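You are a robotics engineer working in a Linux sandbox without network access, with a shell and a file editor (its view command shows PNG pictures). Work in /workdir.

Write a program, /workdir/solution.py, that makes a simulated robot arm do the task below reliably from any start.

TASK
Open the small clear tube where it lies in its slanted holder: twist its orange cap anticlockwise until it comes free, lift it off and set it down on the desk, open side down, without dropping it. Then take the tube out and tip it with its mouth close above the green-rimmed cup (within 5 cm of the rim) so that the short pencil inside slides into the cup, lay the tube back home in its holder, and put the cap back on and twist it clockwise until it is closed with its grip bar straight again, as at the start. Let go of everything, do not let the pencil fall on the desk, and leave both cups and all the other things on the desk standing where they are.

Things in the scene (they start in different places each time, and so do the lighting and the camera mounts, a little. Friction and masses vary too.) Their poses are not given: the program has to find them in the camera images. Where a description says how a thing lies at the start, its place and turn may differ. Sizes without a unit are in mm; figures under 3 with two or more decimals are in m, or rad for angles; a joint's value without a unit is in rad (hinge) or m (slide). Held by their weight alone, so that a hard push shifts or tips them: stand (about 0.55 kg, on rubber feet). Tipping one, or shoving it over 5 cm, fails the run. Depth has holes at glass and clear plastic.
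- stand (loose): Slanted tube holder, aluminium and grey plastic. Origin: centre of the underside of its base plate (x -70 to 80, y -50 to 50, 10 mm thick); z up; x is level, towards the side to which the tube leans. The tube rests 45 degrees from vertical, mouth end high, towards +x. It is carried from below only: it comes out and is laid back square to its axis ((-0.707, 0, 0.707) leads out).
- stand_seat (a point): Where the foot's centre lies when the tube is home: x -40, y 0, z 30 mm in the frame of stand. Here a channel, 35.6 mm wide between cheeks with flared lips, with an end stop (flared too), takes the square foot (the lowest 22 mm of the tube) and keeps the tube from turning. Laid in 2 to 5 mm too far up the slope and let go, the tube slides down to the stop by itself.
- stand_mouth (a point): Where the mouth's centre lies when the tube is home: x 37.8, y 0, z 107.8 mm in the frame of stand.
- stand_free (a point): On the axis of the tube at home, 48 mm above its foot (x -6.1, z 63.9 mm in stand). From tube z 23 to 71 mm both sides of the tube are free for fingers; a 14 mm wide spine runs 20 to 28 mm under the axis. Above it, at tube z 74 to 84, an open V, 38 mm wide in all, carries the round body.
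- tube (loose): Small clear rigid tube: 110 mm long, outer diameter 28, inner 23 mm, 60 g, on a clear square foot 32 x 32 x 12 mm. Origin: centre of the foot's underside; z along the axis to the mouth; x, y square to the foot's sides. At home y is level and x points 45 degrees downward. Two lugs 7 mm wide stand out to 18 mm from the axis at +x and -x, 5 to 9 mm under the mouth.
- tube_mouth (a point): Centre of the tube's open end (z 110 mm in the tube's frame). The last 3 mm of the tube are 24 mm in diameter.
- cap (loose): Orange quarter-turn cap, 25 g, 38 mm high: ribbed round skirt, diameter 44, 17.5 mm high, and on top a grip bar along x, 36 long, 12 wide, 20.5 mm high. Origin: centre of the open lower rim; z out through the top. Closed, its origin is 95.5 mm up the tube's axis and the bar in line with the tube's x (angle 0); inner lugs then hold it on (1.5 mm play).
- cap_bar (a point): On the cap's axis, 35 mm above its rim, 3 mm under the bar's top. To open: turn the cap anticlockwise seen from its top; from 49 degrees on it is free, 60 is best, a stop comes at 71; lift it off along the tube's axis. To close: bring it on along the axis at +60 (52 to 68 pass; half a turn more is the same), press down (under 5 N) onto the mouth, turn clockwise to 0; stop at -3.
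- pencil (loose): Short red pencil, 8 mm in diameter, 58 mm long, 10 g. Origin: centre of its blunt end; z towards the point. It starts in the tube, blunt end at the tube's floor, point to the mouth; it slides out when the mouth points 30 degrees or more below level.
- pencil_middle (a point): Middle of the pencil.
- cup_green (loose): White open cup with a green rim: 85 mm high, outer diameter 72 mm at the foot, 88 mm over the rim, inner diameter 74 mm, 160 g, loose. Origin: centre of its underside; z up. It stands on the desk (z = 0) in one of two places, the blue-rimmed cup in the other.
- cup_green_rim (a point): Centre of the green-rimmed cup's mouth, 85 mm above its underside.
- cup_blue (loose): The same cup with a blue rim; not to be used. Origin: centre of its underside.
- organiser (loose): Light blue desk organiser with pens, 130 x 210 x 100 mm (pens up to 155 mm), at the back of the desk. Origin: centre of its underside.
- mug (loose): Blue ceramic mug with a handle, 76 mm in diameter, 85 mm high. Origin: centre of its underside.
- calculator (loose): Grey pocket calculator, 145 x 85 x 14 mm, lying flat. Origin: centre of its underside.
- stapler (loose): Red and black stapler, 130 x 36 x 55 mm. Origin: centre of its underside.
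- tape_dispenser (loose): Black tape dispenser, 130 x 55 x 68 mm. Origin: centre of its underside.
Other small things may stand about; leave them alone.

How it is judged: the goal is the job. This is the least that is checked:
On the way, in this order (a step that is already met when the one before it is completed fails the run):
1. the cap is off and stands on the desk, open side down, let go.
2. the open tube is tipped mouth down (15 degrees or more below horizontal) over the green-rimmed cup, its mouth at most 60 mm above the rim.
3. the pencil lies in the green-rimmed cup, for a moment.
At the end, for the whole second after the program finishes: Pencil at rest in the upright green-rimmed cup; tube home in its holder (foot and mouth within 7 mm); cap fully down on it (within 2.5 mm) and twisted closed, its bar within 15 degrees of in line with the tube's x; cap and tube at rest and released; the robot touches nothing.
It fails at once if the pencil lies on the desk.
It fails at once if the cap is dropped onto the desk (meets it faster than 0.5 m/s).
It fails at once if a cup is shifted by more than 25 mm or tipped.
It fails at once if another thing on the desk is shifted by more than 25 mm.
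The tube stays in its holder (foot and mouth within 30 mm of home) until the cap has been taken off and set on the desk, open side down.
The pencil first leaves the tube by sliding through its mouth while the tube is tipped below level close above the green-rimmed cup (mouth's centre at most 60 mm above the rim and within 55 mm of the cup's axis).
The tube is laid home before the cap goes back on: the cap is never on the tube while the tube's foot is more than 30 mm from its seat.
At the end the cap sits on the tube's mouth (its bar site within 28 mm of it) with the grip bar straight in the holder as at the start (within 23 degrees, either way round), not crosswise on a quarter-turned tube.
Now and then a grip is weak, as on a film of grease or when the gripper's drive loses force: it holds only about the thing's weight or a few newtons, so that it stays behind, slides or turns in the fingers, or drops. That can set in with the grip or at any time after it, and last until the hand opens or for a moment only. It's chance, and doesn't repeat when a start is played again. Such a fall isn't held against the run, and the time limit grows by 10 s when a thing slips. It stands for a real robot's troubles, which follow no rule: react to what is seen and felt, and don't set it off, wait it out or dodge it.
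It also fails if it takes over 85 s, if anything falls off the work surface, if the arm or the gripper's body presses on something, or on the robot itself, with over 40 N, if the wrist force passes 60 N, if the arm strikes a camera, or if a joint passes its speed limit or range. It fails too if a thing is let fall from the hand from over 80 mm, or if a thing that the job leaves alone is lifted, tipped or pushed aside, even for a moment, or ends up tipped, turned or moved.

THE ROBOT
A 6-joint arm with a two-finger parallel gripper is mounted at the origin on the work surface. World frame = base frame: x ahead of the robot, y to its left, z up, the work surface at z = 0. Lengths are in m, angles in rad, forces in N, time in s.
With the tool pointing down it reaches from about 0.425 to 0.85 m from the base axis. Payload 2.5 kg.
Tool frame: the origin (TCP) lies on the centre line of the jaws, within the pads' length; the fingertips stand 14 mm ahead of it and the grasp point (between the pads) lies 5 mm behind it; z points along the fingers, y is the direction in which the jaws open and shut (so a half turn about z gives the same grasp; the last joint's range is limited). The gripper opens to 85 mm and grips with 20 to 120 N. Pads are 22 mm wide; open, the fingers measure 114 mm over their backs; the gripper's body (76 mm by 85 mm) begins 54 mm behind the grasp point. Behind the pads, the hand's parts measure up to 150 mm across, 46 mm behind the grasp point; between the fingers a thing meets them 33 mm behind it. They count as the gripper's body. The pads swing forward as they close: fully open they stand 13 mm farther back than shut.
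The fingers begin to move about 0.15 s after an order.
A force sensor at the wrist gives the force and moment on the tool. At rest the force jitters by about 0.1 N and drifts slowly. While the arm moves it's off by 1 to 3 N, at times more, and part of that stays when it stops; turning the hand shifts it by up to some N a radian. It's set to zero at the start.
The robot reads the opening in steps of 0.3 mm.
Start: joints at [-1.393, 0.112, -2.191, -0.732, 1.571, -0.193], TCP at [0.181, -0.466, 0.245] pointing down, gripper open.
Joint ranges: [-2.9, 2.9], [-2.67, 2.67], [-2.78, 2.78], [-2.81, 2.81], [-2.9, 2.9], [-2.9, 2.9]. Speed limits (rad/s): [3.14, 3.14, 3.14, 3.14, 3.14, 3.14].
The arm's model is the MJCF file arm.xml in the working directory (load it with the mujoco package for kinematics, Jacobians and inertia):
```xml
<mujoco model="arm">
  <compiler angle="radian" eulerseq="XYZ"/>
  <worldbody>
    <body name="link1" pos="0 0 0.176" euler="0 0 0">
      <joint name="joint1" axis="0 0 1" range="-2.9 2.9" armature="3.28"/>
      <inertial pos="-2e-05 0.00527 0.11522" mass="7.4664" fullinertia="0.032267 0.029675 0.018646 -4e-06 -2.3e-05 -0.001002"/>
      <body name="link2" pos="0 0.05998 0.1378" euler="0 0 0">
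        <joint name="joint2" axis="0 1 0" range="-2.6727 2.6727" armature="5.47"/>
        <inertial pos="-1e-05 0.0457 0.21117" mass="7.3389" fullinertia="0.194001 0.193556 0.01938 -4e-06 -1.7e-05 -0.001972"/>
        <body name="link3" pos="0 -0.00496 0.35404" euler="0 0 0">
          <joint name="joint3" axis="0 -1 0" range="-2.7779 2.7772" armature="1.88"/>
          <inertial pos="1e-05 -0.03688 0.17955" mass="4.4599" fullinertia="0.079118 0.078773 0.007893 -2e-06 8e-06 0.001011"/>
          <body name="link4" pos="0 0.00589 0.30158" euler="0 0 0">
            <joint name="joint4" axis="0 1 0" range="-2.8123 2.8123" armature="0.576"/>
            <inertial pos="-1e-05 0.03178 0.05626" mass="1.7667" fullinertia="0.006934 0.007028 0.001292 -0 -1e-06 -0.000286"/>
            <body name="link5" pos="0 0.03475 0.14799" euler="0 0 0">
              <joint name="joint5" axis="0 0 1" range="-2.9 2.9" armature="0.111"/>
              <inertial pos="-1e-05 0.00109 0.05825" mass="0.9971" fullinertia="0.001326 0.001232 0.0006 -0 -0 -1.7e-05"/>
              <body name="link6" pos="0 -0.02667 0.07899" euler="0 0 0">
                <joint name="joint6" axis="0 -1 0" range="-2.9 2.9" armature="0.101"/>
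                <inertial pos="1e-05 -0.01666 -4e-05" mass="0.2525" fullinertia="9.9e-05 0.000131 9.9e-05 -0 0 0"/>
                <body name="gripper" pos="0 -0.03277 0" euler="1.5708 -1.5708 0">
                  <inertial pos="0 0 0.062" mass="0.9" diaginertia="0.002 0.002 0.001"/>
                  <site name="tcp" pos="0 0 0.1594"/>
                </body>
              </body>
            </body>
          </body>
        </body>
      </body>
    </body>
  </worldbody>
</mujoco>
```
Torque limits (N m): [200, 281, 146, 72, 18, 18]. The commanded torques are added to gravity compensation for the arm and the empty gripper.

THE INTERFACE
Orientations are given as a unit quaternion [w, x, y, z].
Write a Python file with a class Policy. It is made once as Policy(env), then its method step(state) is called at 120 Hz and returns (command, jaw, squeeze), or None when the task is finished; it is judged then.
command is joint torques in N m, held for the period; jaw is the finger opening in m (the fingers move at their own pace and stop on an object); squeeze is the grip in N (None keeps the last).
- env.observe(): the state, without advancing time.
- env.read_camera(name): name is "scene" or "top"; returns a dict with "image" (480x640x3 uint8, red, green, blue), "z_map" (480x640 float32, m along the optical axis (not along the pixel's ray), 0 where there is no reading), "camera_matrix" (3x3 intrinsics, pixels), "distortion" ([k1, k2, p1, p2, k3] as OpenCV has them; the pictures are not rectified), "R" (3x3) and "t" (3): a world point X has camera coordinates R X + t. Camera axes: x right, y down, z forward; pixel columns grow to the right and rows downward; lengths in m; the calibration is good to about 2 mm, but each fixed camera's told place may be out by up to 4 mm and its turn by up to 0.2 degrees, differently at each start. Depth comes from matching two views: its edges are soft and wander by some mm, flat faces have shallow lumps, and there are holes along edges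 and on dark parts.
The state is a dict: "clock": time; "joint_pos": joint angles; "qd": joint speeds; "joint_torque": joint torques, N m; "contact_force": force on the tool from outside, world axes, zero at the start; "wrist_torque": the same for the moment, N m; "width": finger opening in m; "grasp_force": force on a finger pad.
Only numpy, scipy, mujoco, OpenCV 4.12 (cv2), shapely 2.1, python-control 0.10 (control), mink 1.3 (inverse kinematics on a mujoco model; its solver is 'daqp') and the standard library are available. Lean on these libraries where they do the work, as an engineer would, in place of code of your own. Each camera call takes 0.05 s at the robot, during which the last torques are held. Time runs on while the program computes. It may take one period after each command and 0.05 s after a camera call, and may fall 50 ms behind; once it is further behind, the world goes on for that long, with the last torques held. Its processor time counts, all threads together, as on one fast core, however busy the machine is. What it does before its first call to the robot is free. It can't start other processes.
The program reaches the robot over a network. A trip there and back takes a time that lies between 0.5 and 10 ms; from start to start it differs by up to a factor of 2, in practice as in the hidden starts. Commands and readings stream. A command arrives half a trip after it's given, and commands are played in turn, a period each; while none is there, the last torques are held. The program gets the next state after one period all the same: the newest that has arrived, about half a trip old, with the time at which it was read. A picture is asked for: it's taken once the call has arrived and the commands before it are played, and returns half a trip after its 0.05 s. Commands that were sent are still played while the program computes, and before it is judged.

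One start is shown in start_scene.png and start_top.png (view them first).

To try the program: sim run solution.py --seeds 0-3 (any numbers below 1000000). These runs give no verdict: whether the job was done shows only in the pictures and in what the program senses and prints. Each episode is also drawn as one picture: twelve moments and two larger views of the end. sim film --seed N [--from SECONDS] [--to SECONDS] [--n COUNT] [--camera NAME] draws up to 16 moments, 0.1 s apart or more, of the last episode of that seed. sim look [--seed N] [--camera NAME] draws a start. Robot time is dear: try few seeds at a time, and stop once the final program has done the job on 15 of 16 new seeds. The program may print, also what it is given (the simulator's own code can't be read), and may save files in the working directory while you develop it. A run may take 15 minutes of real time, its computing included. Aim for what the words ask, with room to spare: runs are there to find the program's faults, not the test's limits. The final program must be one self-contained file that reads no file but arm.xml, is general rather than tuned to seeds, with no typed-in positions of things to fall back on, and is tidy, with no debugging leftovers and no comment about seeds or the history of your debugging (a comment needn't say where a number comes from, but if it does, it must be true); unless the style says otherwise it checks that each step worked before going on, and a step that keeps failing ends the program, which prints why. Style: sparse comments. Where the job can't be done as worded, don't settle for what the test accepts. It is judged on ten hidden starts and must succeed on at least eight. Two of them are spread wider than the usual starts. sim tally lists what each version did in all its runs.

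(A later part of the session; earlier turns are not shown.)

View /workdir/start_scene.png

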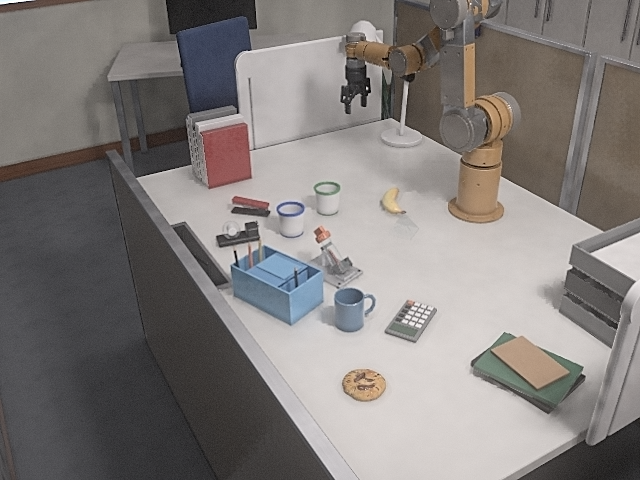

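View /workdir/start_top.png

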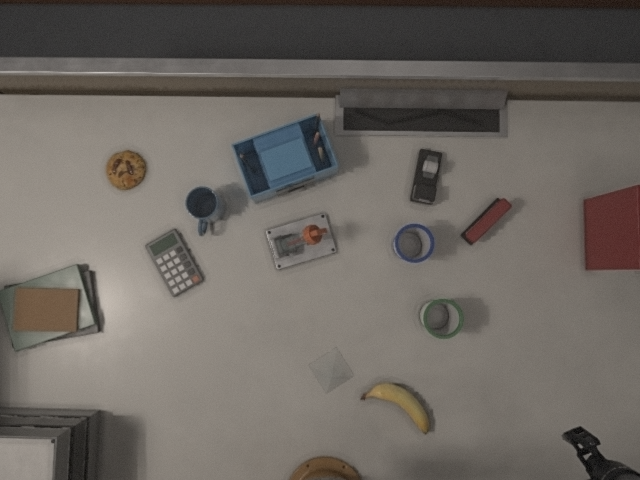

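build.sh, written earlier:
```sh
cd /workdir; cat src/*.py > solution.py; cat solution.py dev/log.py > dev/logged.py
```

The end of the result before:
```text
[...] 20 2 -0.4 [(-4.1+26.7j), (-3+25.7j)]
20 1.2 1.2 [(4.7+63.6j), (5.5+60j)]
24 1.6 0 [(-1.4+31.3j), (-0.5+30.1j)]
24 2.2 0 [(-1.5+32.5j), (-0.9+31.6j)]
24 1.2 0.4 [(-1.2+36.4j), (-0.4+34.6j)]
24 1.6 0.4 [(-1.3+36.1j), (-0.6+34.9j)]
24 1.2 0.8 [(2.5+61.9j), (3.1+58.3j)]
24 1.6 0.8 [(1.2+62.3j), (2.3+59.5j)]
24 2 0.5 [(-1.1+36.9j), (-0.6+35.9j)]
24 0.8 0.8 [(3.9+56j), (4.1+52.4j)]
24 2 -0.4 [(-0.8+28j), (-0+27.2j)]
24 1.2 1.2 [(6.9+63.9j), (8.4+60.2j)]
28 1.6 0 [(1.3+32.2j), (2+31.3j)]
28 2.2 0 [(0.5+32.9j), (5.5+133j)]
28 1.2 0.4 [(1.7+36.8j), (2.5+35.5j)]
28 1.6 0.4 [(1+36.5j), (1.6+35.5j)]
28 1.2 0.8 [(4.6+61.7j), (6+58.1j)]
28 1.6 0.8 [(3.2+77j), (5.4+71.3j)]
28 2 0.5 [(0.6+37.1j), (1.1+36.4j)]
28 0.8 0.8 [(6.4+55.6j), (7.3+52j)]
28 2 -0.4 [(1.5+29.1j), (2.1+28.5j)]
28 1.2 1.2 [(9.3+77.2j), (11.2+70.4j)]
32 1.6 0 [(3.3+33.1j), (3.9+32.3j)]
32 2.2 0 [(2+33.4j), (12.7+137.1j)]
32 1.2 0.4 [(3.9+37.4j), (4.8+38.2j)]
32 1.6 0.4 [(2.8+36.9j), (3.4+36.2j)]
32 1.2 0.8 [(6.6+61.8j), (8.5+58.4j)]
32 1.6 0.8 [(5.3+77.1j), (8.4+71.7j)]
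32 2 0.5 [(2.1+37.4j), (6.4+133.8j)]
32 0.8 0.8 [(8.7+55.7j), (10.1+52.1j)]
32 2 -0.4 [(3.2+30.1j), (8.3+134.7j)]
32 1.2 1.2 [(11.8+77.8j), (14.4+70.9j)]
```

```bash
cd /workdir; python - <<'E'
s=open('dev/lin.py').read().split('def poles')[0]
exec(s)
def poles(M,w,kd,b,al,delay,c):
    L=np.linalg.inv(M-B);Bi=np.linalg.inv(B);C=K*c
    F=np.block([[Z,Z,I,Z],[Z,Z,Z,I],[-L@K,L@K,-L@C,L@C],[Bi@K,-Bi@K,Bi@C,-Bi@(C+np.diag(A.VISCOUS))]]);G=np.vstack([Z,Z,Z,Bi])
    def dz(T):E=expm(np.block([[F,G],[np.zeros((6,30))]])*T);return E[:24,:24],E[:24,24:]
    P1,G1=dz(delay);P2,G2=dz(DT-delay)
    tw=np.hstack([-I,I,Z,Z,-I,Z,Z])
    U=-M@(np.hstack([w*w*I,Z,Z,kd*w*I,Z,Z,4*w*w*I])+b*w*w*tw)
    S=np.zeros((42,42));S[:24,:24]=P2@P1;S[:24,30:36]=P2@G1;S[:24]+=G2@U;S[24:30,24:30]=I;S[24:30]+=al*DT*tw;S[30:36]=U;S[36:,36:]=I;S[36:,:6]=I*DT
    z=np.linalg.eigvals(S);return np.log(z[abs(z)>1e-3].astype(complex))/DT
def show(*a,c=.006):
    o=[]
    for dl in(.003,.0083):
        s=np.concatenate([poles(M,*a,dl,c) for M in Ms]);s=s[abs(s.imag)>5];o.append(complex(np.round(s[s.real.argmax()],1)))
    print(a,c,o)
for c in(.002,.006,.01,.014):show(32,1.6,0,5,c=c)
for w in(22,26,30):
  for kd in(1.3,1.6):
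    for b in(0,.5,1):show(w,kd,b,8,c=.01)
E
```

```text
(32, 1.6, 0, 5) 0.002 [(3.1+33.3j), (3.8+32.6j)]
(32, 1.6, 0, 5) 0.006 [(1.4+32.8j), (2.2+32.3j)]
(32, 1.6, 0, 5) 0.01 [(-0.1+32.3j), (0.8+31.9j)]
(32, 1.6, 0, 5) 0.014 [(-1.6+31.8j), (-0.6+31.6j)]
(22, 1.3, 0, 8) 0.01 [(-4.8+26.9j), (-3.1+26.3j)]
(22, 1.3, 0.5, 8) 0.01 [(-6.2+22.9j), (-4.7+23.2j)]
(22, 1.3, 1, 8) 0.01 [(-5.3+19.7j), (-4.5+20.2j)]
(22, 1.6, 0, 8) 0.01 [(-5.5+28.3j), (-4.1+27.7j)]
(22, 1.6, 0.5, 8) 0.01 [(-8+25.1j), (-6.4+25j)]
(22, 1.6, 1, 8) 0.01 [(-8.2+20.7j), (-7.1+21.4j)]
(26, 1.3, 0, 8) 0.01 [(-1.9+29.4j), (-0.6+28.8j)]
(26, 1.3, 0.5, 8) 0.01 [(-4.2+25.9j), (-3+25.9j)]
(26, 1.3, 1, 8) 0.01 [(-4.3+22.3j), (-3.5+22.6j)]
(26, 1.6, 0, 8) 0.01 [(-2.9+30.1j), (-1.8+29.6j)]
(26, 1.6, 0.5, 8) 0.01 [(-5.5+27.2j), (-4.3+27j)]
(26, 1.6, 1, 8) 0.01 [(-6.4+23.1j), (-5.5+23.5j)]
(30, 1.3, 0, 8) 0.01 [(0.2+31.3j), (1.3+30.8j)]
(30, 1.3, 0.5, 8) 0.01 [(-2.7+28j), (-1.6+27.9j)]
(30, 1.3, 1, 8) 0.01 [(-3.5+24.2j), (-2.7+24.4j)]
(30, 1.6, 0, 8) 0.01 [(-0.9+31.6j), 31.2j]
(30, 1.6, 0.5, 8) 0.01 [(-3.9+28.7j), (-2.9+28.6j)]
(30, 1.6, 1, 8) 0.01 [(-5.1+24.7j), (-4.4+25j)]
```

```bash
cd /workdir; python - <<'E'
s=open('src/c_arm.py').read()
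s=s.replace("BANDWIDTH = 32.0","BANDWIDTH = 25.0")
s=s.replace("        self.history = deque(maxlen=4)\n","        self.history = deque(maxlen=4)\n        self.motor = None\n")
s=s.replace("        self.history.clear()\n","        self.history.clear()\n        self.motor = None\n")
s=s.replace('''        self.integral = np.clip(self.integral + error * DT, -0.002, 0.002)
''','''        self.integral = np.clip(self.integral + error * DT, -0.002, 0.002)

        # The joints are springy: angles are read at the link, speeds at the motor.
        self.motor = state["joint_pos"] if self.motor is None else self.motor + state["qd"] * DT
        twist = self.motor - state["joint_pos"]
        self.motor = self.motor - 8 * DT * twist
        correction = w * w * (error - 0.7 * twist + 5 * self.integral) + 1.8 * w * rate

''')
s=s.replace("feedback, w * w * (error + 5 * self.integral) + 1.6 * w * rate)","feedback, correction)")
s=s.replace("- 0.04\n        self.friction","- 0.012\n        self.friction")
open('src/c_arm.py','w').write(s)
s=open('src/d_motion.py').read()
a=s.index("    def grip_centred");b=s.index("    def holds")
s=s[:a]+'''    def grip_centred(self, size):
        """Close slowly; if one pad meets the thing early, move over. Returns that move."""
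        start = self.hand
        while self.state["grasp_force"] < 0.01 and self.width > size - 0.001:
            zero = self.wrench()
            self.jaw = max(self.jaw - 0.025 * DT, 0)
            yield
        offset = max(self.width - size, 0) / 2
        yield from self.wait(0.05)
        offset *= -np.sign((self.wrench(6) - zero)[3:] @ start[:3, 0]) * (offset > 0.0004)
        yield from self.line(start @ shift(y=offset), least=0.25)
        yield from self.set_jaw(0)
        return offset * start[:3, 1]

'''+s[b:]
open('src/d_motion.py','w').write(s)
E
sh build.sh; sim run dev/logged.py --seeds 0-2;  python dev/rd.py 406_193 3.4-4.6 4.5-7.8 13-15.5
```

View /workdir/pics/a.png

```text
seed 0: ran (23.03 s)
  peaks (forces smoothed over 0.04 s; joint_speed as a share of its limit): {'wrist_N': 9.22, 'joint_speed': 0.58}
  printed:
      0.1 s  stand [0.4065 0.1935] -80.6 cup [ 0.543 -0.093  0.085]
    log 406_193
      5.5 s  touch 1.9 side -4.1 width 0.0110
      6.6 s  turned
      7.5 s  spot [0.54  0.075]
      9.4 s  cap down 0.0027257749737389647
     10.3 s  tube pitch 0 gap 0.035
     14.4 s  tube side 0.0 width 0.0268
     15.2 s  pour azimuth -105 gap 0.035
     19.0 s  poured
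    Traceback (most recent call last):
      File "/workdir/dev/logged.py", line 730, in step
        try: r = super().step(st)
                 ~~~~~~~~~~~~^^^^
      File "/workdir/dev/logged.py", line 544, in step
        next(self.script)
        ~~~~^^^^^^^^^^^^^
      File "/workdir/dev/logged.py", line 684, in run
        yield from self.look("top", "scene")
      File "/workdir/dev/logged.py", line 399, in look
        return [View([self.env.read_camera(n) for _ in range(frames)], self.offsets[n]) for n in names]
                      ~~~~~~~~~~~~~~~~~~~~^^^
      File "/workdir/dev/logged.py", line 720, in read_camera
        f = s.env.read_camera(n); s.o._put('pic', (n, s.o.state, f, {k: v.copy() for k, v in s.o.offsets.items()})); return f
                                  ~~~~~~~~^^^^^^^^^^^^^^^^^^^^^^^^^^^^^^^^^^^^^^^^^^^^^^^^^^^^^^^^^^^^^^^^^^^^^^^^^
      File "/workdir/dev/logged.py", line 726, in _put
        _pk.dump((k, v), s._f); s._f.flush()
        ~~~~~~~~^^^^^^^^^^^^^^
    OSError: [Errno 27] File too large
    
    friction [3.66 6.88 2.46 1.47 0.14 0.31]
seed 1: ran (24.98 s)
  peaks (forces smoothed over 0.04 s; joint_speed as a share of its limit): {'wrist_N': 8.24, 'joint_speed': 0.61}
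  printed:
      0.1 s  stand [0.4071 0.249 ] -54.1 cup [ 0.546 -0.331  0.085]
    log 407_248
      5.5 s  touch 7.8 side -1.9 width 0.0110
      6.6 s  turned
      7.5 s  spot [0.48 0.09]
      9.7 s  cap down 0.002719143555486969
     10.7 s  tube pitch 0 gap 0.035
     14.5 s  tube side 0.0 width 0.0282
     15.3 s  pour azimuth -120 gap 0.031
     20.1 s  poured
    Traceback (most recent call last):
      File "/workdir/dev/logged.py", line 730, in step
        try: r = super().step(st)
                 ~~~~~~~~~~~~^^^^
      File "/workdir/dev/logged.py", line 544, in step
        next(self.script)
        ~~~~^^^^^^^^^^^^^
      File "/workdir/dev/logged.py", line 684, in run
        yield from self.look("top", "scene")
      File "/workdir/dev/logged.py", line 399, in look
        return [View([self.env.read_camera(n) for _ in range(frames)], self.offsets[n]) for n in names]
                      ~~~~~~~~~~~~~~~~~~~~^^^
      File "/workdir/dev/logged.py", line 720, in read_camera
        f = s.env.read_camera(n); s.o._put('pic', (n, s.o.state, f, {k: v.copy() for k, v in s.o.offsets.items()})); return f
                                  ~~~~~~~~^^^^^^^^^^^^^^^^^^^^^^^^^^^^^^^^^^^^^^^^^^^^^^^^^^^^^^^^^^^^^^^^^^^^^^^^^
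      File "/workdir/dev/logged.py", line 726, in _put
        _pk.dump((k, v), s._f); s._f.flush()
        ~~~~~~~~^^^^^^^^^^^^^^
    OSError: [Errno 27] File too large
    
    friction [2.79 5.58 2.01 1.68 0.42 0.35]
seed 2: ran (25.31 s)
  peaks (forces smoothed over 0.04 s; joint_speed as a share of its limit): {'wrist_N': 13.16, 'joint_speed': 0.58}
  printed:
      0.1 s  stand [0.5793 0.195 ] -103.8 cup [ 0.591 -0.253  0.085]
    log 579_195
      5.6 s  touch 2.6 side -5.0 width 0.0110
      6.7 s  turned
      7.5 s  spot [0.465 0.06 ]
      9.6 s  cap down 0.002677757586155266
     10.5 s  tube pitch 0 gap 0.035
     16.0 s  tube side 0.0 width 0.0268
     16.8 s  pour azimuth -135 gap 0.031
     21.0 s  poured
    Traceback (most recent call last):
      File "/workdir/dev/logged.py", line 730, in step
        try: r = super().step(st)
                 ~~~~~~~~~~~~^^^^
      File "/workdir/dev/logged.py", line 544, in step
        next(self.script)
        ~~~~^^^^^^^^^^^^^
      File "/workdir/dev/logged.py", line 684, in run
        yield from self.look("top", "scene")
      File "/workdir/dev/logged.py", line 399, in look
        return [View([self.env.read_camera(n) for _ in range(frames)], self.offsets[n]) for n in names]
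                      ~~~~~~~~~~~~~~~~~~~~^^^
      File "/workdir/dev/logged.py", line 720, in read_camera
        f = s.env.read_camera(n); s.o._put('pic', (n, s.o.state, f, {k: v.copy() for k, v in s.o.offsets.items()})); return f
                                  ~~~~~~~~^^^^^^^^^^^^^^^^^^^^^^^^^^^^^^^^^^^^^^^^^^^^^^^^^^^^^^^^^^^^^^^^^^^^^^^^^
      File "/workdir/dev/logged.py", line 726, in _put
        _pk.dump((k, v), s._f); s._f.flush()
        ~~~~~~~~^^^^^^^^^^^^^^
    OSError: [Errno 27] File too large
    
    friction [4.31 7.48 1.79 1.67 0.14 0.31]
seed 0 drawn, picture: /workdir/pics/film_16_0.png
seed 1 drawn, picture: /workdir/pics/film_16_1.png
seed 2 drawn, picture: /workdir/pics/film_16_2.png
3 run
```

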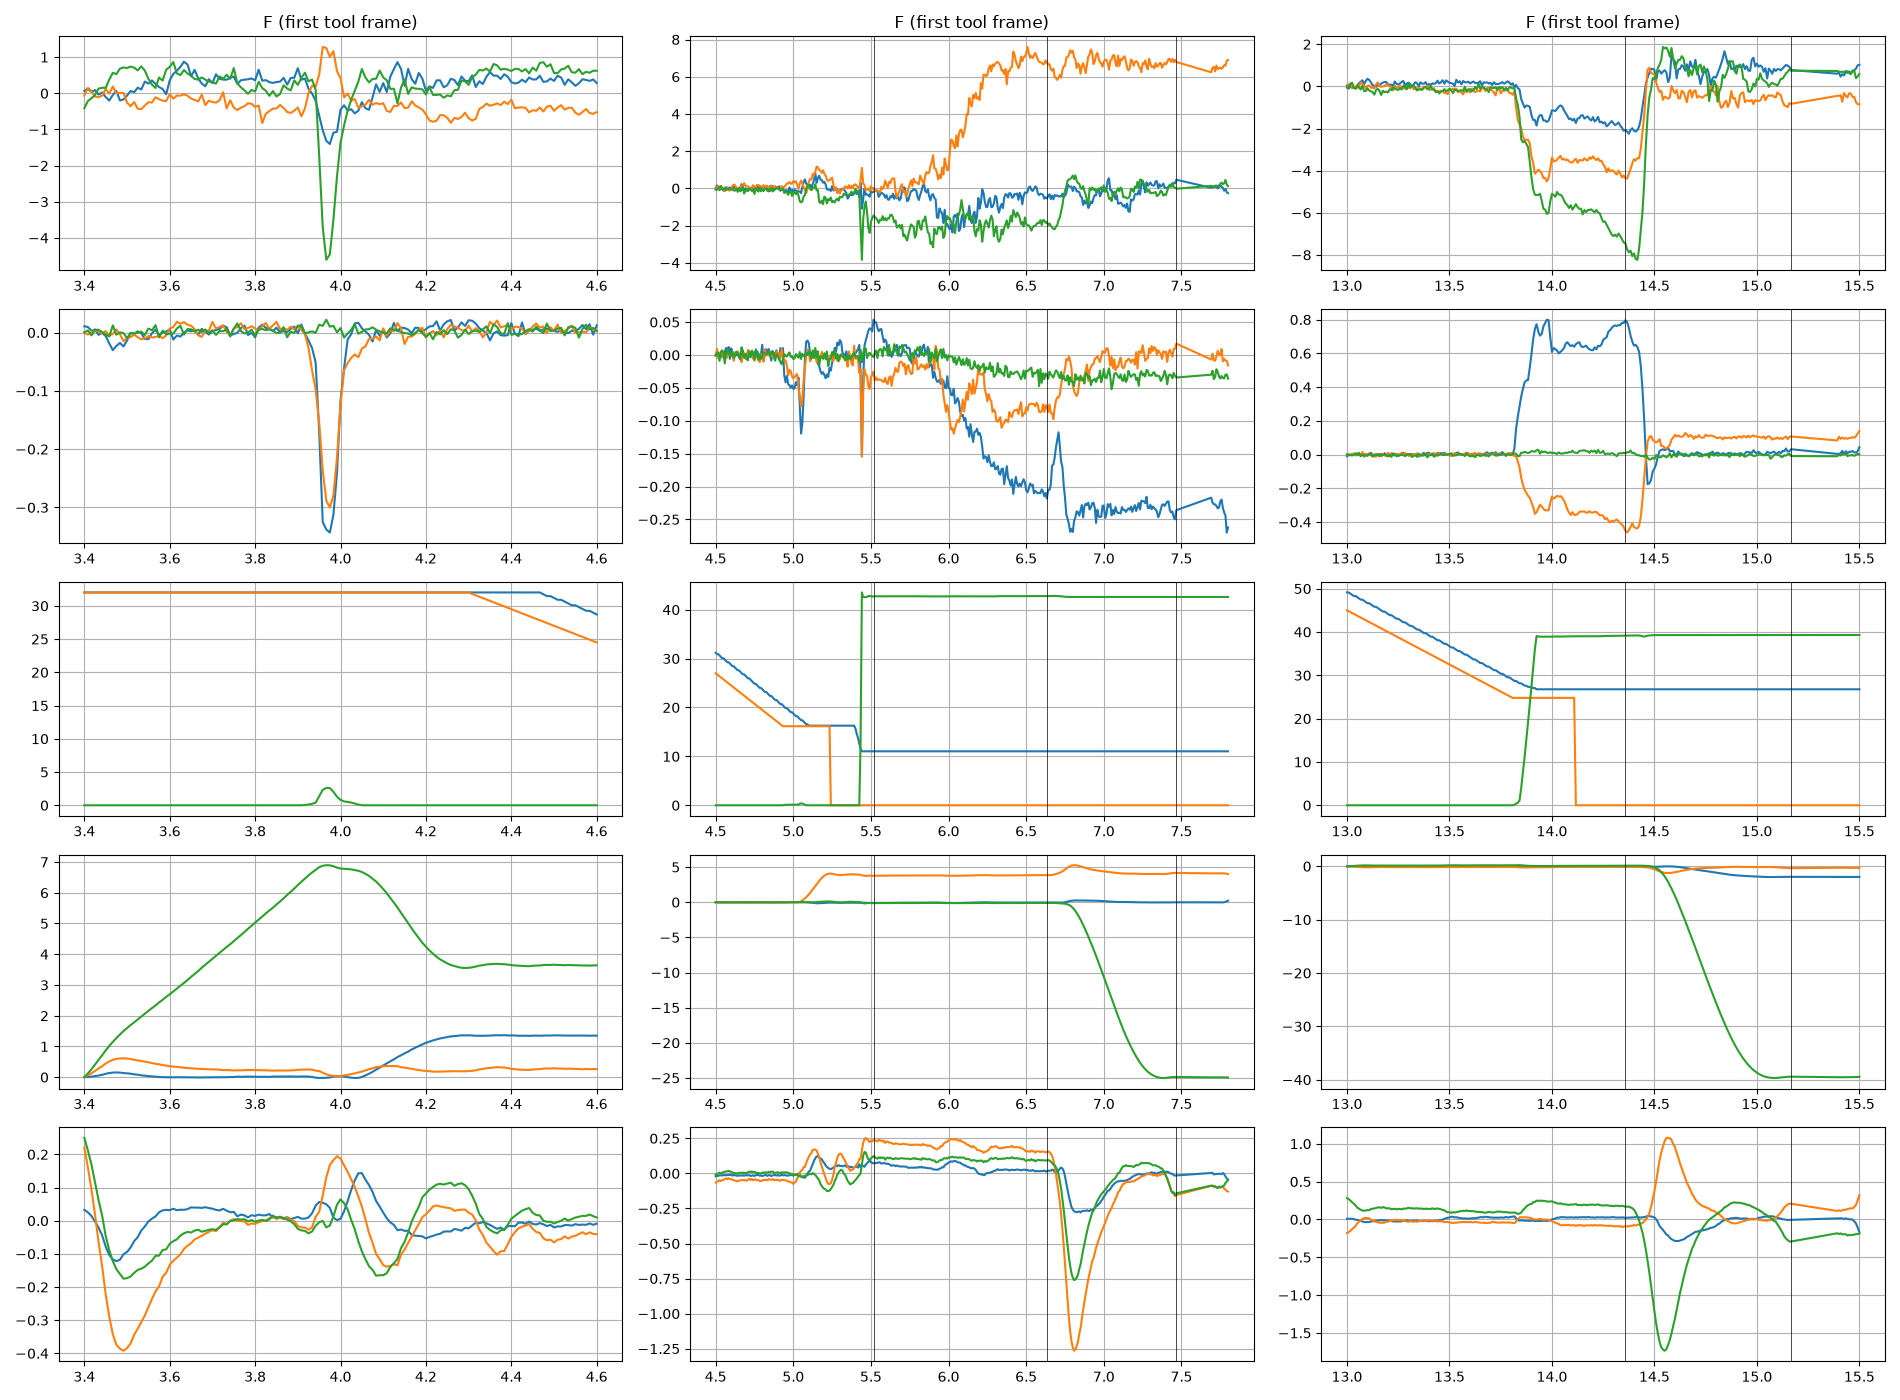

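```bash
cd /workdir; cat > dev/v4.py <<'E'
exec(open('dev/rd.py').read().split("if __name__")[0])
A=Arm();rows=[]
for n in sys.argv[1:]:
    D=load(n);V=[v for v in views(D) if v[0]>2]
    for cam in('top','scene'):
        r=[];z=[]
        for t,c,st,v in V:
            if c!=cam:continue
            u,w=v.project(A.fk(st['joint_pos'])[:3,3]).astype(int)-40
            r.append(cv2.resize((v.image[w:w+80,u:u+80]*(1.4 if cam=='top' else 1)).clip(0,255),None,fx=4,fy=4,interpolation=cv2.INTER_CUBIC).clip(0,255));cv2.putText(r[-1],'%.1f'%t,(5,20),0,.7,(255,255,0),2)
            d=v.depth[w:w+80,u:u+80];h=cv2.applyColorMap(((d-np.median(d[d>0]))*600+150).clip(0,255).astype(np.uint8),cv2.COLORMAP_TURBO)*(1-v.holes[w:w+80,u:u+80,None])
            z.append(cv2.resize(h,None,fx=4,fy=4,interpolation=0))
        rows+=[np.hstack(r),np.hstack(z)]
W=max(r.shape[1] for r in rows);cv2.imwrite('pics/b.png',np.vstack([np.pad(r,((0,0),(0,W-r.shape[1]),(0,0))) for r in rows]).astype(np.uint8)[...,::-1])
E
python dev/v4.py 406_193 407_248; python dev/rd.py 407_248 13.5-15.6 15.6-20 20-24
```

View /workdir/pics/b.png

View /workdir/pics/a.png

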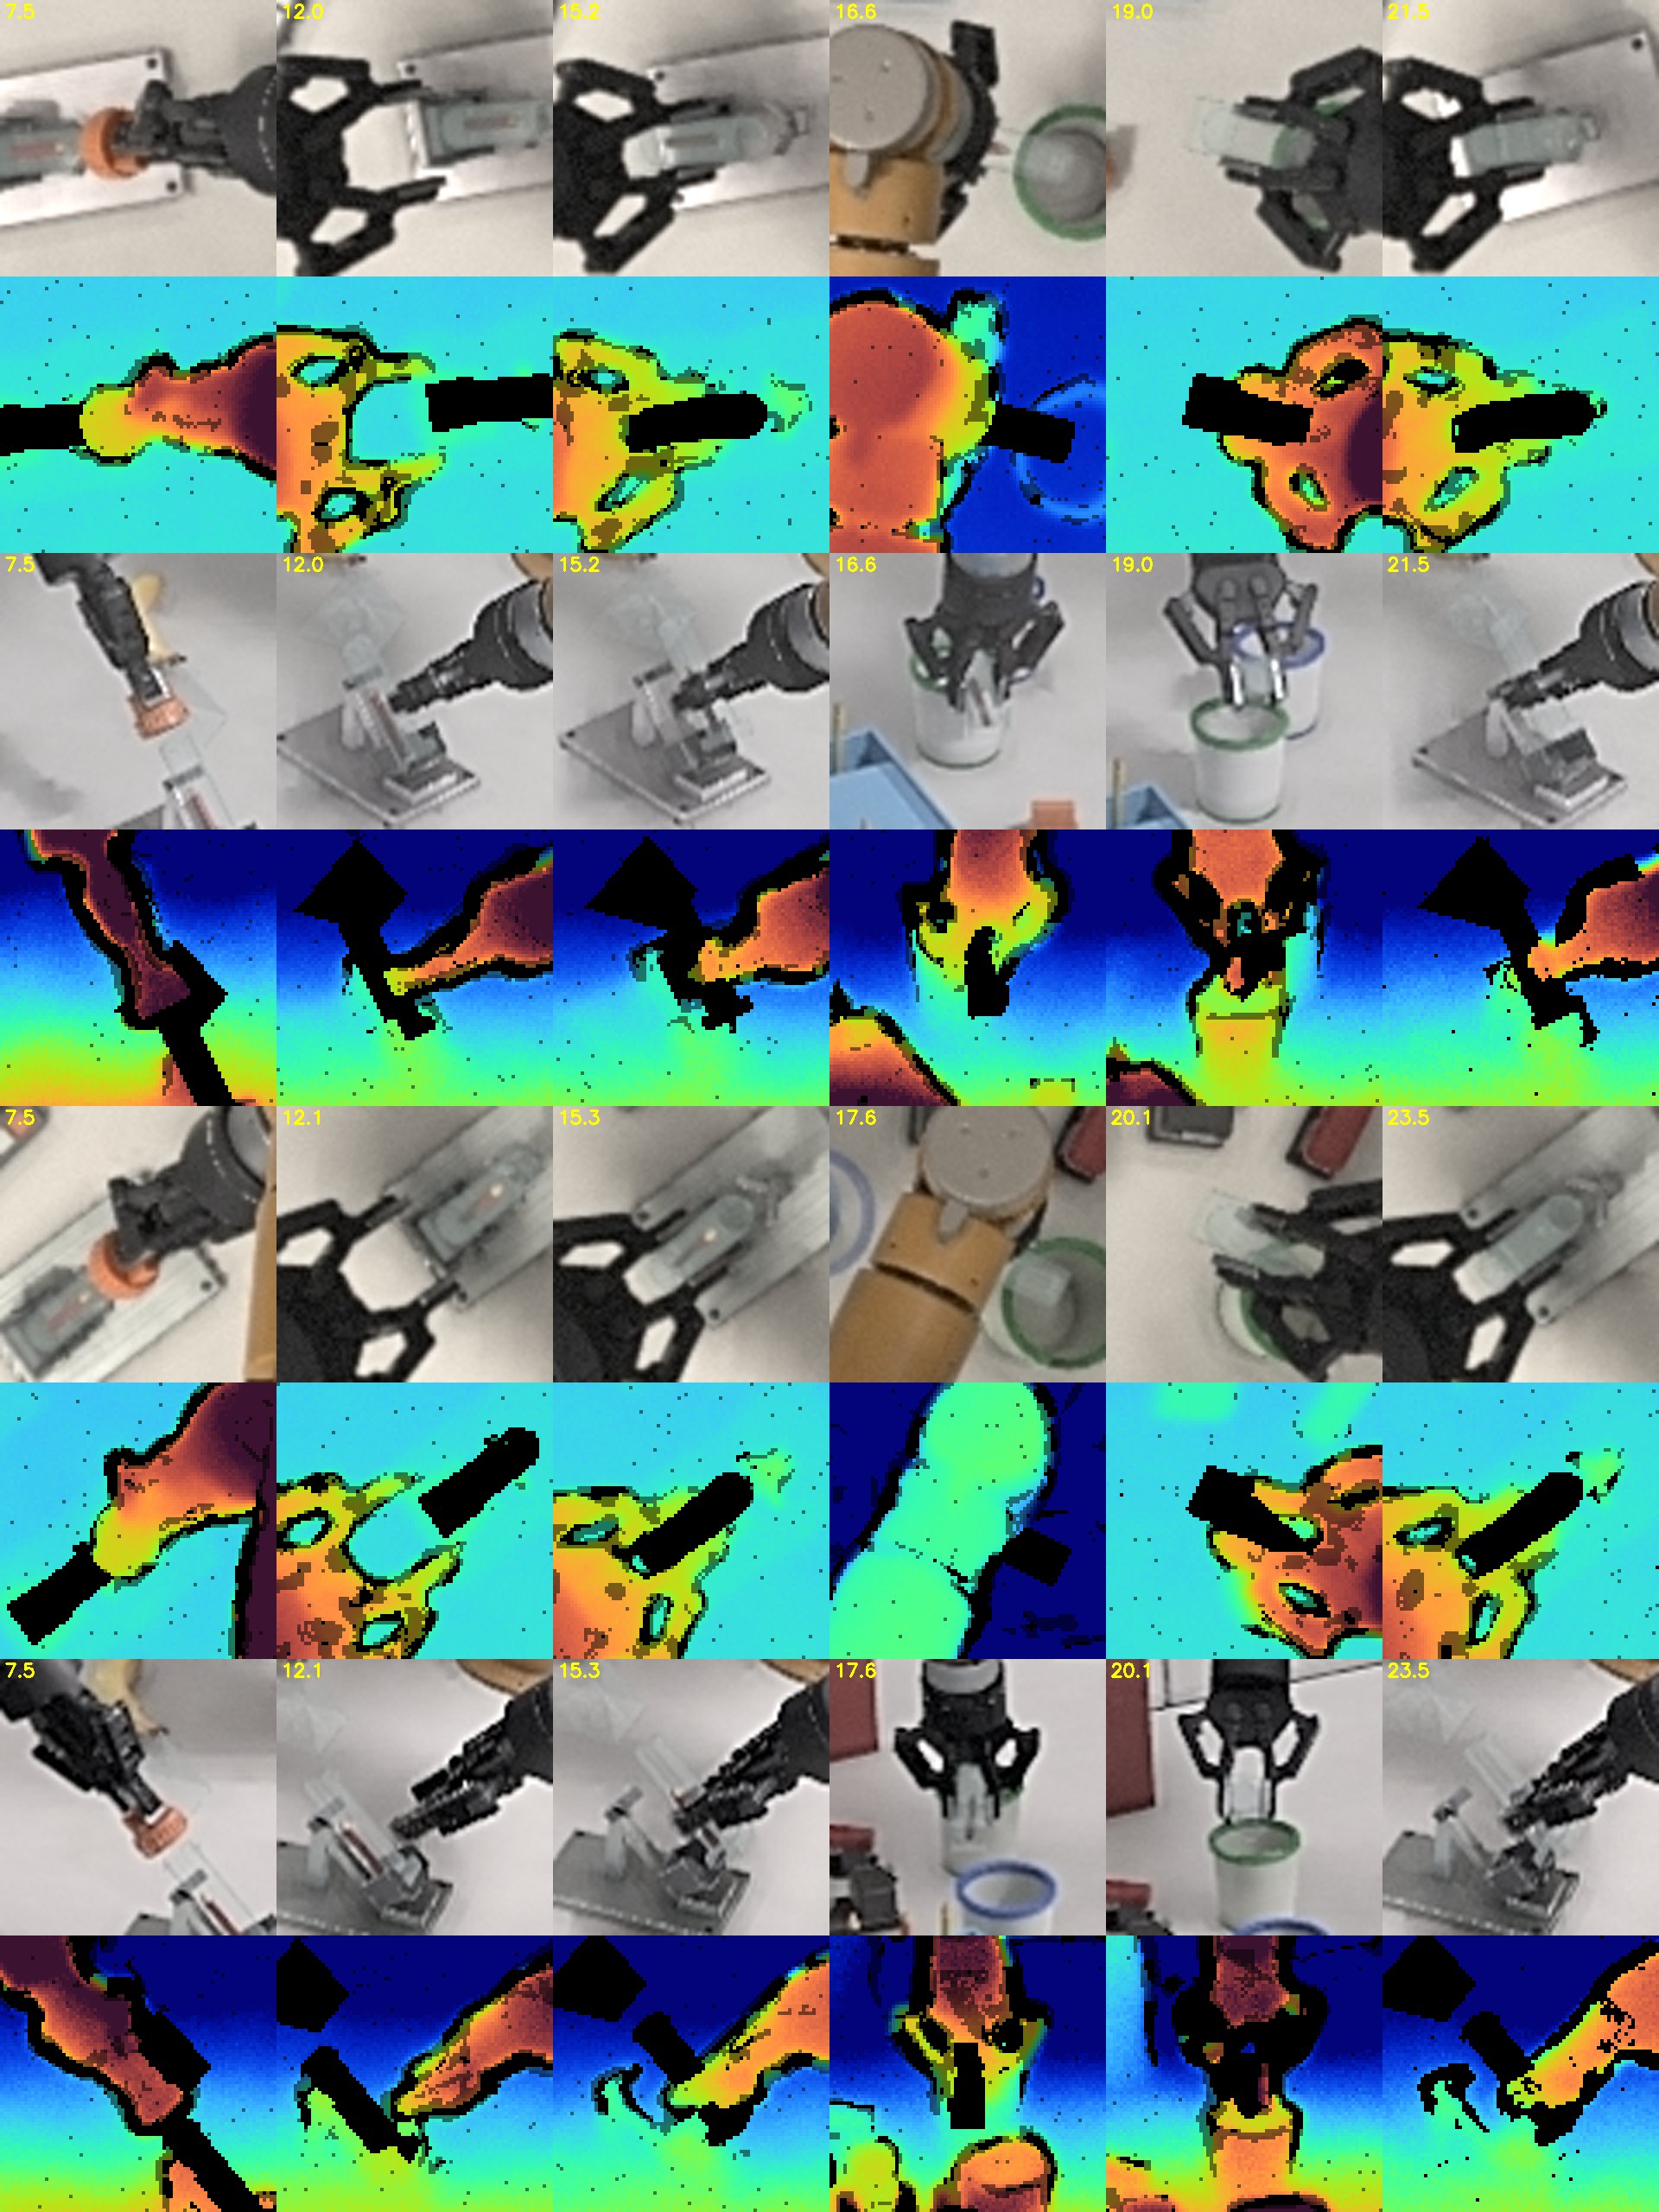

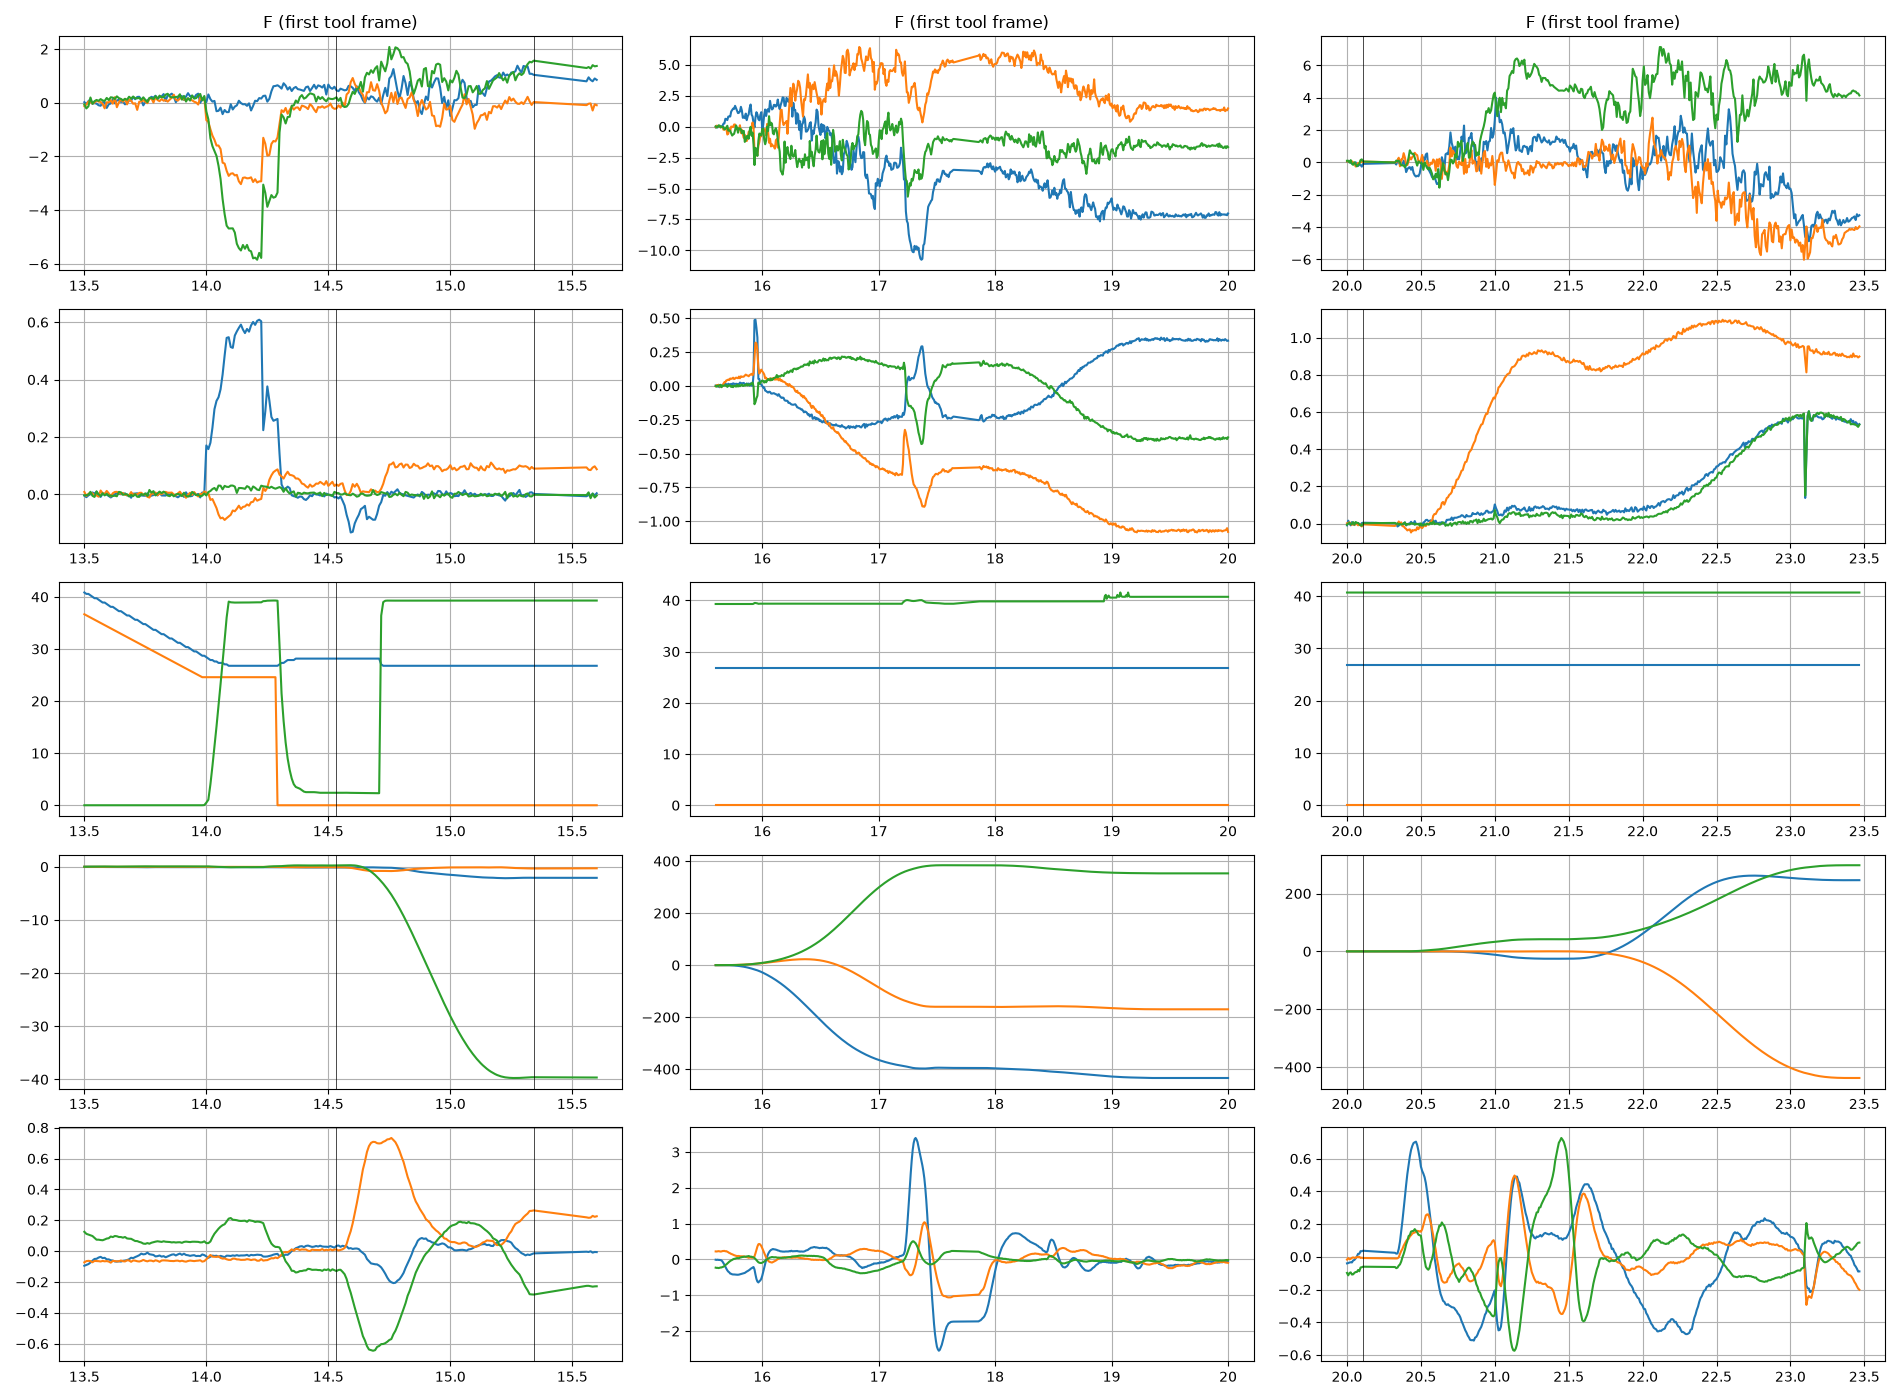

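```bash
cd /workdir; python - <<'E'
s=open('src/a_base.py').read()
s+='''TUBE_PARTS = (box(0.016, 0.016, 0, 0.012), np.r_[ring(0.014, 0.012), ring(0.014, 0.107), ring(0.012, TUBE_LENGTH)],
              box(0.018, 0.0035, 0.101, 0.105))
CAP_MIDDLE = shift(z=0.016)
TUBE_MIDDLE = shift(z=0.055)
'''
open('src/a_base.py','w').write(s)
s=open('src/b_vision.py').read()
s=s.replace('''        self.holes = 1 - readings / len(frames)
''','''        self.holes = 1 - readings / len(frames)
        self.known_glass = False
''')
s=s.replace('''    def colours(self):''','''    def screens(self, point, margin=0.0):
        """Pixels that show something off the desk and nearer to the camera than this point."""
        v, u = np.ogrid[:480, :640]
        x, y = (u - self.K[0, 2]) / self.K[0, 0], (v - self.K[1, 2]) / self.K[1, 1]
        height = self.eye[2] + self.depth * (x * self.R[0, 2] + y * self.R[1, 2] + self.R[2, 2])
        return (self.depth > 0) & (self.depth < (point - self.eye) @ self.R[2] - margin) & (height > 0.025)

    def hidden(self, point):
        around = point + ring(0.02, 0, 8)
        return self.sample(self.screens(point, 0.1).astype(np.float32), around).mean() > 0.2

    def glass(self):
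        """Depth holes too broad to be mere edges."""
        disc = cv2.getStructuringElement(cv2.MORPH_ELLIPSE, (7, 7))
        holes = (self.holes > 0.9).astype(np.uint8)
        return (cv2.dilate(cv2.morphologyEx(holes, cv2.MORPH_OPEN, disc), np.ones((3, 3))) & holes) > 0

    def tube_evidence(self, point):
        evidence = np.where(self.screens(point) | (self.holes > 0.9) | self.known_glass, 0.0, -1.0)
        return np.where(self.glass() & ~np.asarray(self.known_glass), 1.0, evidence)

    def cap_evidence(self, point):
        orange = self.orange
        u, v = np.clip(self.project(point).astype(int), 12, [628, 468])
        full = max(np.percentile(orange[v - 12:v + 12, u - 12:u + 12], 88), 0.06)
        evidence = np.clip(2.4 * orange / full - 1, -1, 1)
        covered = self.screens(point, 0.04) | (self.image.max(2) < 0.45 * np.median(self.image[::8, ::8]))
        return np.where(covered, np.maximum(evidence, 0), evidence)

    @cached_property
    def colours(self):''')
s=s.replace("self.colours()","self.colours").replace("top.colours()","top.colours").replace("    def orange(self):","    @cached_property\n    def orange(self):").replace("top.orange()","top.orange")
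s=s.replace('''def find_stand(top):''','''class Outline:
    """Fits a thing's silhouette, made of convex parts, to evidence for (+1) and against (-1) it."""

    ZOOM, HALF = 3, 56

    def __init__(self, parts, middle, views, evidence, near):
        self.points, self.middle = np.vstack(parts), middle
        self.splits = np.cumsum([len(p) for p in parts])[:-1]
        self.layers = []
        for view in views:
            corner = view.project(near).round() - self.HALF
            patch = cv2.getRectSubPix(evidence(view, near).astype(np.float32), (2 * self.HALF + 1,) * 2,
                                      tuple(corner + self.HALF))
            self.layers.append((view, corner, cv2.resize(patch, None, fx=self.ZOOM, fy=self.ZOOM)))

    def masks(self, pose):
        points = apply(pose, self.points)
        for view, corner, patch in self.layers:
            pixels = (view.project(points) - corner + 0.5) * self.ZOOM - 0.5
            low = np.clip(pixels.min(0).astype(int), 0, len(patch) - 1)
            high = np.maximum(pixels.max(0).astype(int) + 2, low + 1)
            window = patch[low[1]:high[1], low[0]:high[0]]
            mask = np.zeros(window.shape, np.uint8)
            for part in np.split(((pixels - low) * 16).astype(np.int32), self.splits):
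                cv2.fillConvexPoly(mask, cv2.convexHull(part), 1, shift=4)
            yield window, mask

    def score(self, pose):
        """Pixels for less pixels against; reaching into the desk counts against too."""
        sunk = max(-(self.points @ pose[2, :3] + pose[2, 3]).min(), 0)
        total = sum(cv2.mean(window, mask)[0] * cv2.countNonZero(mask) for window, mask in self.masks(pose))
        return total / self.ZOOM ** 2 - 2e4 * sunk

    def agreement(self, pose):
        """Mean evidence under the silhouette in each view."""
        return [cv2.mean(window, mask)[0] for window, mask in self.masks(pose)]

    def fit(self, start, free="xyzXYZ", evaluations=200):
        """Best pose near `start`, shifting along (xyz) and turning about (XYZ) the thing's own axes."""
        index = ["xyzXYZ".index(c) for c in free]
        base, back = start @ self.middle, np.linalg.inv(self.middle)

        def pose(values):
            p = np.zeros(6)
            p[index] = values
            step = shift(*(0.003 * p[:3]))
            step[:3, :3] = cv2.Rodrigues(0.12 * p[3:])[0]
            return base @ step @ back

        values, cost = refine(lambda p: 0.3 * p @ p - self.score(pose(p)), np.zeros(len(index)),
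                              np.ones(len(index)), evaluations, tolerance=0.05)
        return pose(values), -cost

    def search(self, guesses, keep=4):
        rough = [self.fit(g, evaluations=90) for g in sorted(guesses, key=self.score)[-keep:]]
        return self.fit(max(rough, key=lambda r: r[1])[0])[0]


def cap_outline(views, pose):
    return Outline(CAP_PARTS, CAP_MIDDLE, views, View.cap_evidence, (pose @ CAP_MIDDLE)[:3, 3])


def tube_outline(views, pose):
    return Outline(TUBE_PARTS, TUBE_MIDDLE, views, View.tube_evidence, (pose @ TUBE_MIDDLE)[:3, 3])


def find_stand(top):''')
s=s.replace("evaluations=150):","evaluations=150, tolerance=1e-4):").replace("xatol=1e-4, fatol=1e-3","xatol=tolerance, fatol=np.inf")
open('src/b_vision.py','w').write(s)
s=open('src/a_base.py').read().replace("from collections import deque\n","from collections import deque\nfrom functools import cached_property\n")
open('src/a_base.py','w').write(s)
E
sh build.sh; cat > dev/t_fit.py <<'E'
exec(open('dev/rd.py').read().split("if __name__")[0]);import time
A=Arm()
def rel(a,b,mid):
    d=np.linalg.inv(a@mid)@b@mid;return np.r_[d[:3,3]*1e3,Rotation.from_matrix(d[:3,:3]).as_rotvec()/DEG].round(1)
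for n in sys.argv[1:]:
    D=load(n);V=views(D)[1:];S=D['stand'][-1];home=S@TUBE_IN_STAND;cap=home@CAP_ON_TUBE
    top,sc=V[0][3],V[1][3];t0=time.time()
    o=[cap_outline([sc],cap),tube_outline([sc],home)]
    x,_=refine(lambda p:-sum(k.score(shift(*(p@sc.R[:2]))@P) for k,P in zip(o,(cap,home))),[0,0],[.005,.005]);off=-x@sc.R[:2];print(n,'scene off',off*1e3,time.time()-t0)
    for v in V:
        if v[1]=='scene':v[3].eye=v[3].eye+off
    for i in range(0,len(V)-1,2):
        vs=[V[i][3],V[i+1][3]];H=A.fk(V[i][2]['joint_pos']);k=i//2;t0=time.time()
        if k<2:
            P=cap if k==0 else cap@shift(z=.025)@turn('z',62*DEG);o=cap_outline(vs,P);f,s=o.fit(P,'xyzZ' if k==0 else 'xzY');print(k,'cap ',rel(P,f,CAP_MIDDLE),round(s),round(o.score(P)),np.round(o.agreement(P),2),time.time()-t0)
        t0=time.time()
        if k<3:P=home;fr='xyzXY'
        else:
            P=min([H@np.linalg.inv(tube_grip(0,f)) for f in(0,np.pi)],key=lambda P:-tube_outline(vs,P).score(P)) if k==3 else H@G;G=np.linalg.inv(H)@P;fr='xzY'
        o=tube_outline(vs,P);f,s=o.fit(P,fr);print(k,'tube',rel(P,f,TUBE_MIDDLE),round(s),round(o.score(P)),np.round(o.agreement(P),2),time.time()-t0,'| perturbed',rel(P,o.fit(P@shift(.006,0,-.008)@turn('y',.1),fr)[0],TUBE_MIDDLE))
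E
python dev/t_fit.py 406_193 407_248 579_195
```

```text
406_193 scene off [ 6.2388 -2.0084 -2.0015] 0.0966956615447998
0 cap  [-1.   0.6  0.7 -0.  -0.  -3. ] 380 378 [0.61 0.69] 0.11222100257873535
0 tube [ 0.8 -0.1 -0.3 -0.3  0.2 -0. ] 612 610 [0.57 0.7 ] 0.07227230072021484 | perturbed [ 1.1 -0.6 -1.5  0.   0.4 -0. ]
1 cap  [ 0.9  0.  -0.5 -0.   2.1 -0. ] 256 253 [0.41 0.41] 0.10193586349487305
1 tube [ 0.7 -0.4  1.7  0.9  1.  -0. ] 752 747 [0.71 0.84] 0.06514549255371094 | perturbed [ 1.6 -0.9  3.3  1.7  3.2 -0.1]
2 tube [-0.5  0.   1.1 -0.1 -0.8 -0. ] 796 791 [0.88 0.73] 0.07769536972045898 | perturbed [-0.4  0.   0.8 -0.  -0.8  0. ]
3 tube [ 0.6  0.  -0.  -0.   0.7  0. ] 790 786 [0.83 0.72] 0.08211159706115723 | perturbed [ 0.3 -0.   0.7 -0.   0.2  0. ]
4 tube [ 0.9  0.   0.8  0.   4.1 -0. ] 483 475 [0.41 0.54] 0.04902315139770508 | perturbed [ 5.  -0.   1.   0.   9.5  0. ]
5 tube [-0.7  0.   2.8 -0.   0.2 -0. ] 611 594 [0.69 0.64] 0.04460000991821289 | perturbed [-6.8  0.   1.4  0.  -7.7 -0. ]
6 tube [ 0.4 -0.   0.6  0.   0.3  0. ] 797 793 [0.84 0.73] 0.04597282409667969 | perturbed [ 0.7 -0.   0.6 -0.   0.4 -0. ]
407_248 scene off [-2.1823 -2.3569  5.0731] 0.06177520751953125
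0 cap  [ 0.1 -0.2 -0.1 -0.   0.  -0.3] 382 382 [0.62 0.6 ] 0.07843446731567383
0 tube [ 0.5 -0.3  1.1  0.   1.   0. ] 504 498 [0.55 0.46] 0.06654071807861328 | perturbed [ 1.4 -1.2  2.   1.   2.7 -0. ]
1 cap  [-0.1 -0.  -0.9  0.  -4.  -0. ] 235 232 [0.4  0.31] 0.10153722763061523
1 tube [ 0.3 -0.5  4.4  0.3  1.5  0. ] 685 673 [0.7  0.66] 0.06538009643554688 | perturbed [ 0.7 -0.5  2.7  0.6  1.4 -0. ]
2 tube [ 0.6 -0.4 -0.3 -0.   0.   0. ] 763 758 [0.88 0.65] 0.06157660484313965 | perturbed [ 0.7 -0.3  0.2  0.1  0.4 -0. ]
3 tube [ 2.4 -0.  -0.5  0.   0.1 -0. ] 760 735 [0.84 0.61] 0.07696032524108887 | perturbed [ 2.4 -0.  -0.6  0.   0.  -0. ]
4 tube [ 1.  -0.  -0.7  0.   0.2  0. ] 404 401 [0.29 0.69] 0.0509028434753418 | perturbed [ 1.6 -0.  -0.9  0.   0.2  0. ]
5 tube [ 1.   0.  -2.3  0.   4.1  0. ] 569 557 [0.66 0.81] 0.04468989372253418 | perturbed [ 1.2 -0.  -2.4  0.   4.2  0. ]
6 tube [ 2.5 -0.  -0.5  0.   0.2  0. ] 775 748 [0.84 0.63] 0.04544568061828613 | perturbed [ 2.4 -0.  -0.5  0.  -0.   0. ]
579_195 scene off [ 0.6517 -4.0476  5.2804] 0.05444526672363281
0 cap  [-0.6 -0.4 -0.6 -0.  -0.  -2.1] 357 354 [0.63 0.62] 0.09640169143676758
0 tube [ 3.9 -0.5 -1.9 -0.2  2.8  0. ] 633 619 [0.55 0.72] 0.08104801177978516 | perturbed [ 7.8 -1.2 -1.6  0.7  8.  -0. ]
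1 cap  [ 0.1  0.  -1.1 -0.  -1.4  0. ] 299 295 [0.47 0.49] 0.11147856712341309
1 tube [ 1.8 -0.5 -0.6  0.1  0.6  0. ] 774 767 [0.72 0.86] 0.08496522903442383 | perturbed [ 4.7 -1.   1.   0.9  5.3 -0. ]
2 tube [ 1.9 -0.7 -1.8  0.  -0.1  0. ] 718 703 [0.87 0.56] 0.08170294761657715 | perturbed [ 2.7 -0.7 -2.4  0.1  0.1 -0. ]
3 tube [-0.3 -0.  -1.7  0.   1.8  0. ] 698 687 [0.85 0.49] 0.09302544593811035 | perturbed [ 0.   0.  -1.6  0.   1.3 -0. ]
4 tube [ 1.3  0.  -0.1  0.  -0.   0. ] 367 364 [0.31 0.5 ] 0.06150102615356445 | perturbed [ 1.9  0.   0.   0.  -0.9 -0. ]
5 tube [-0.3  0.   2.2 -0.   1.7 -0. ] 495 480 [0.57 0.53] 0.05747222900390625 | perturbed [ 0.7  0.   3.6 -0.   1.  -0. ]
6 tube [-0.5 -0.  -1.3  0.   1.1 -0. ] 693 684 [0.84 0.5 ] 0.05118393898010254 | perturbed [ 0.1  0.  -1.4  0.   0.6 -0. ]
```

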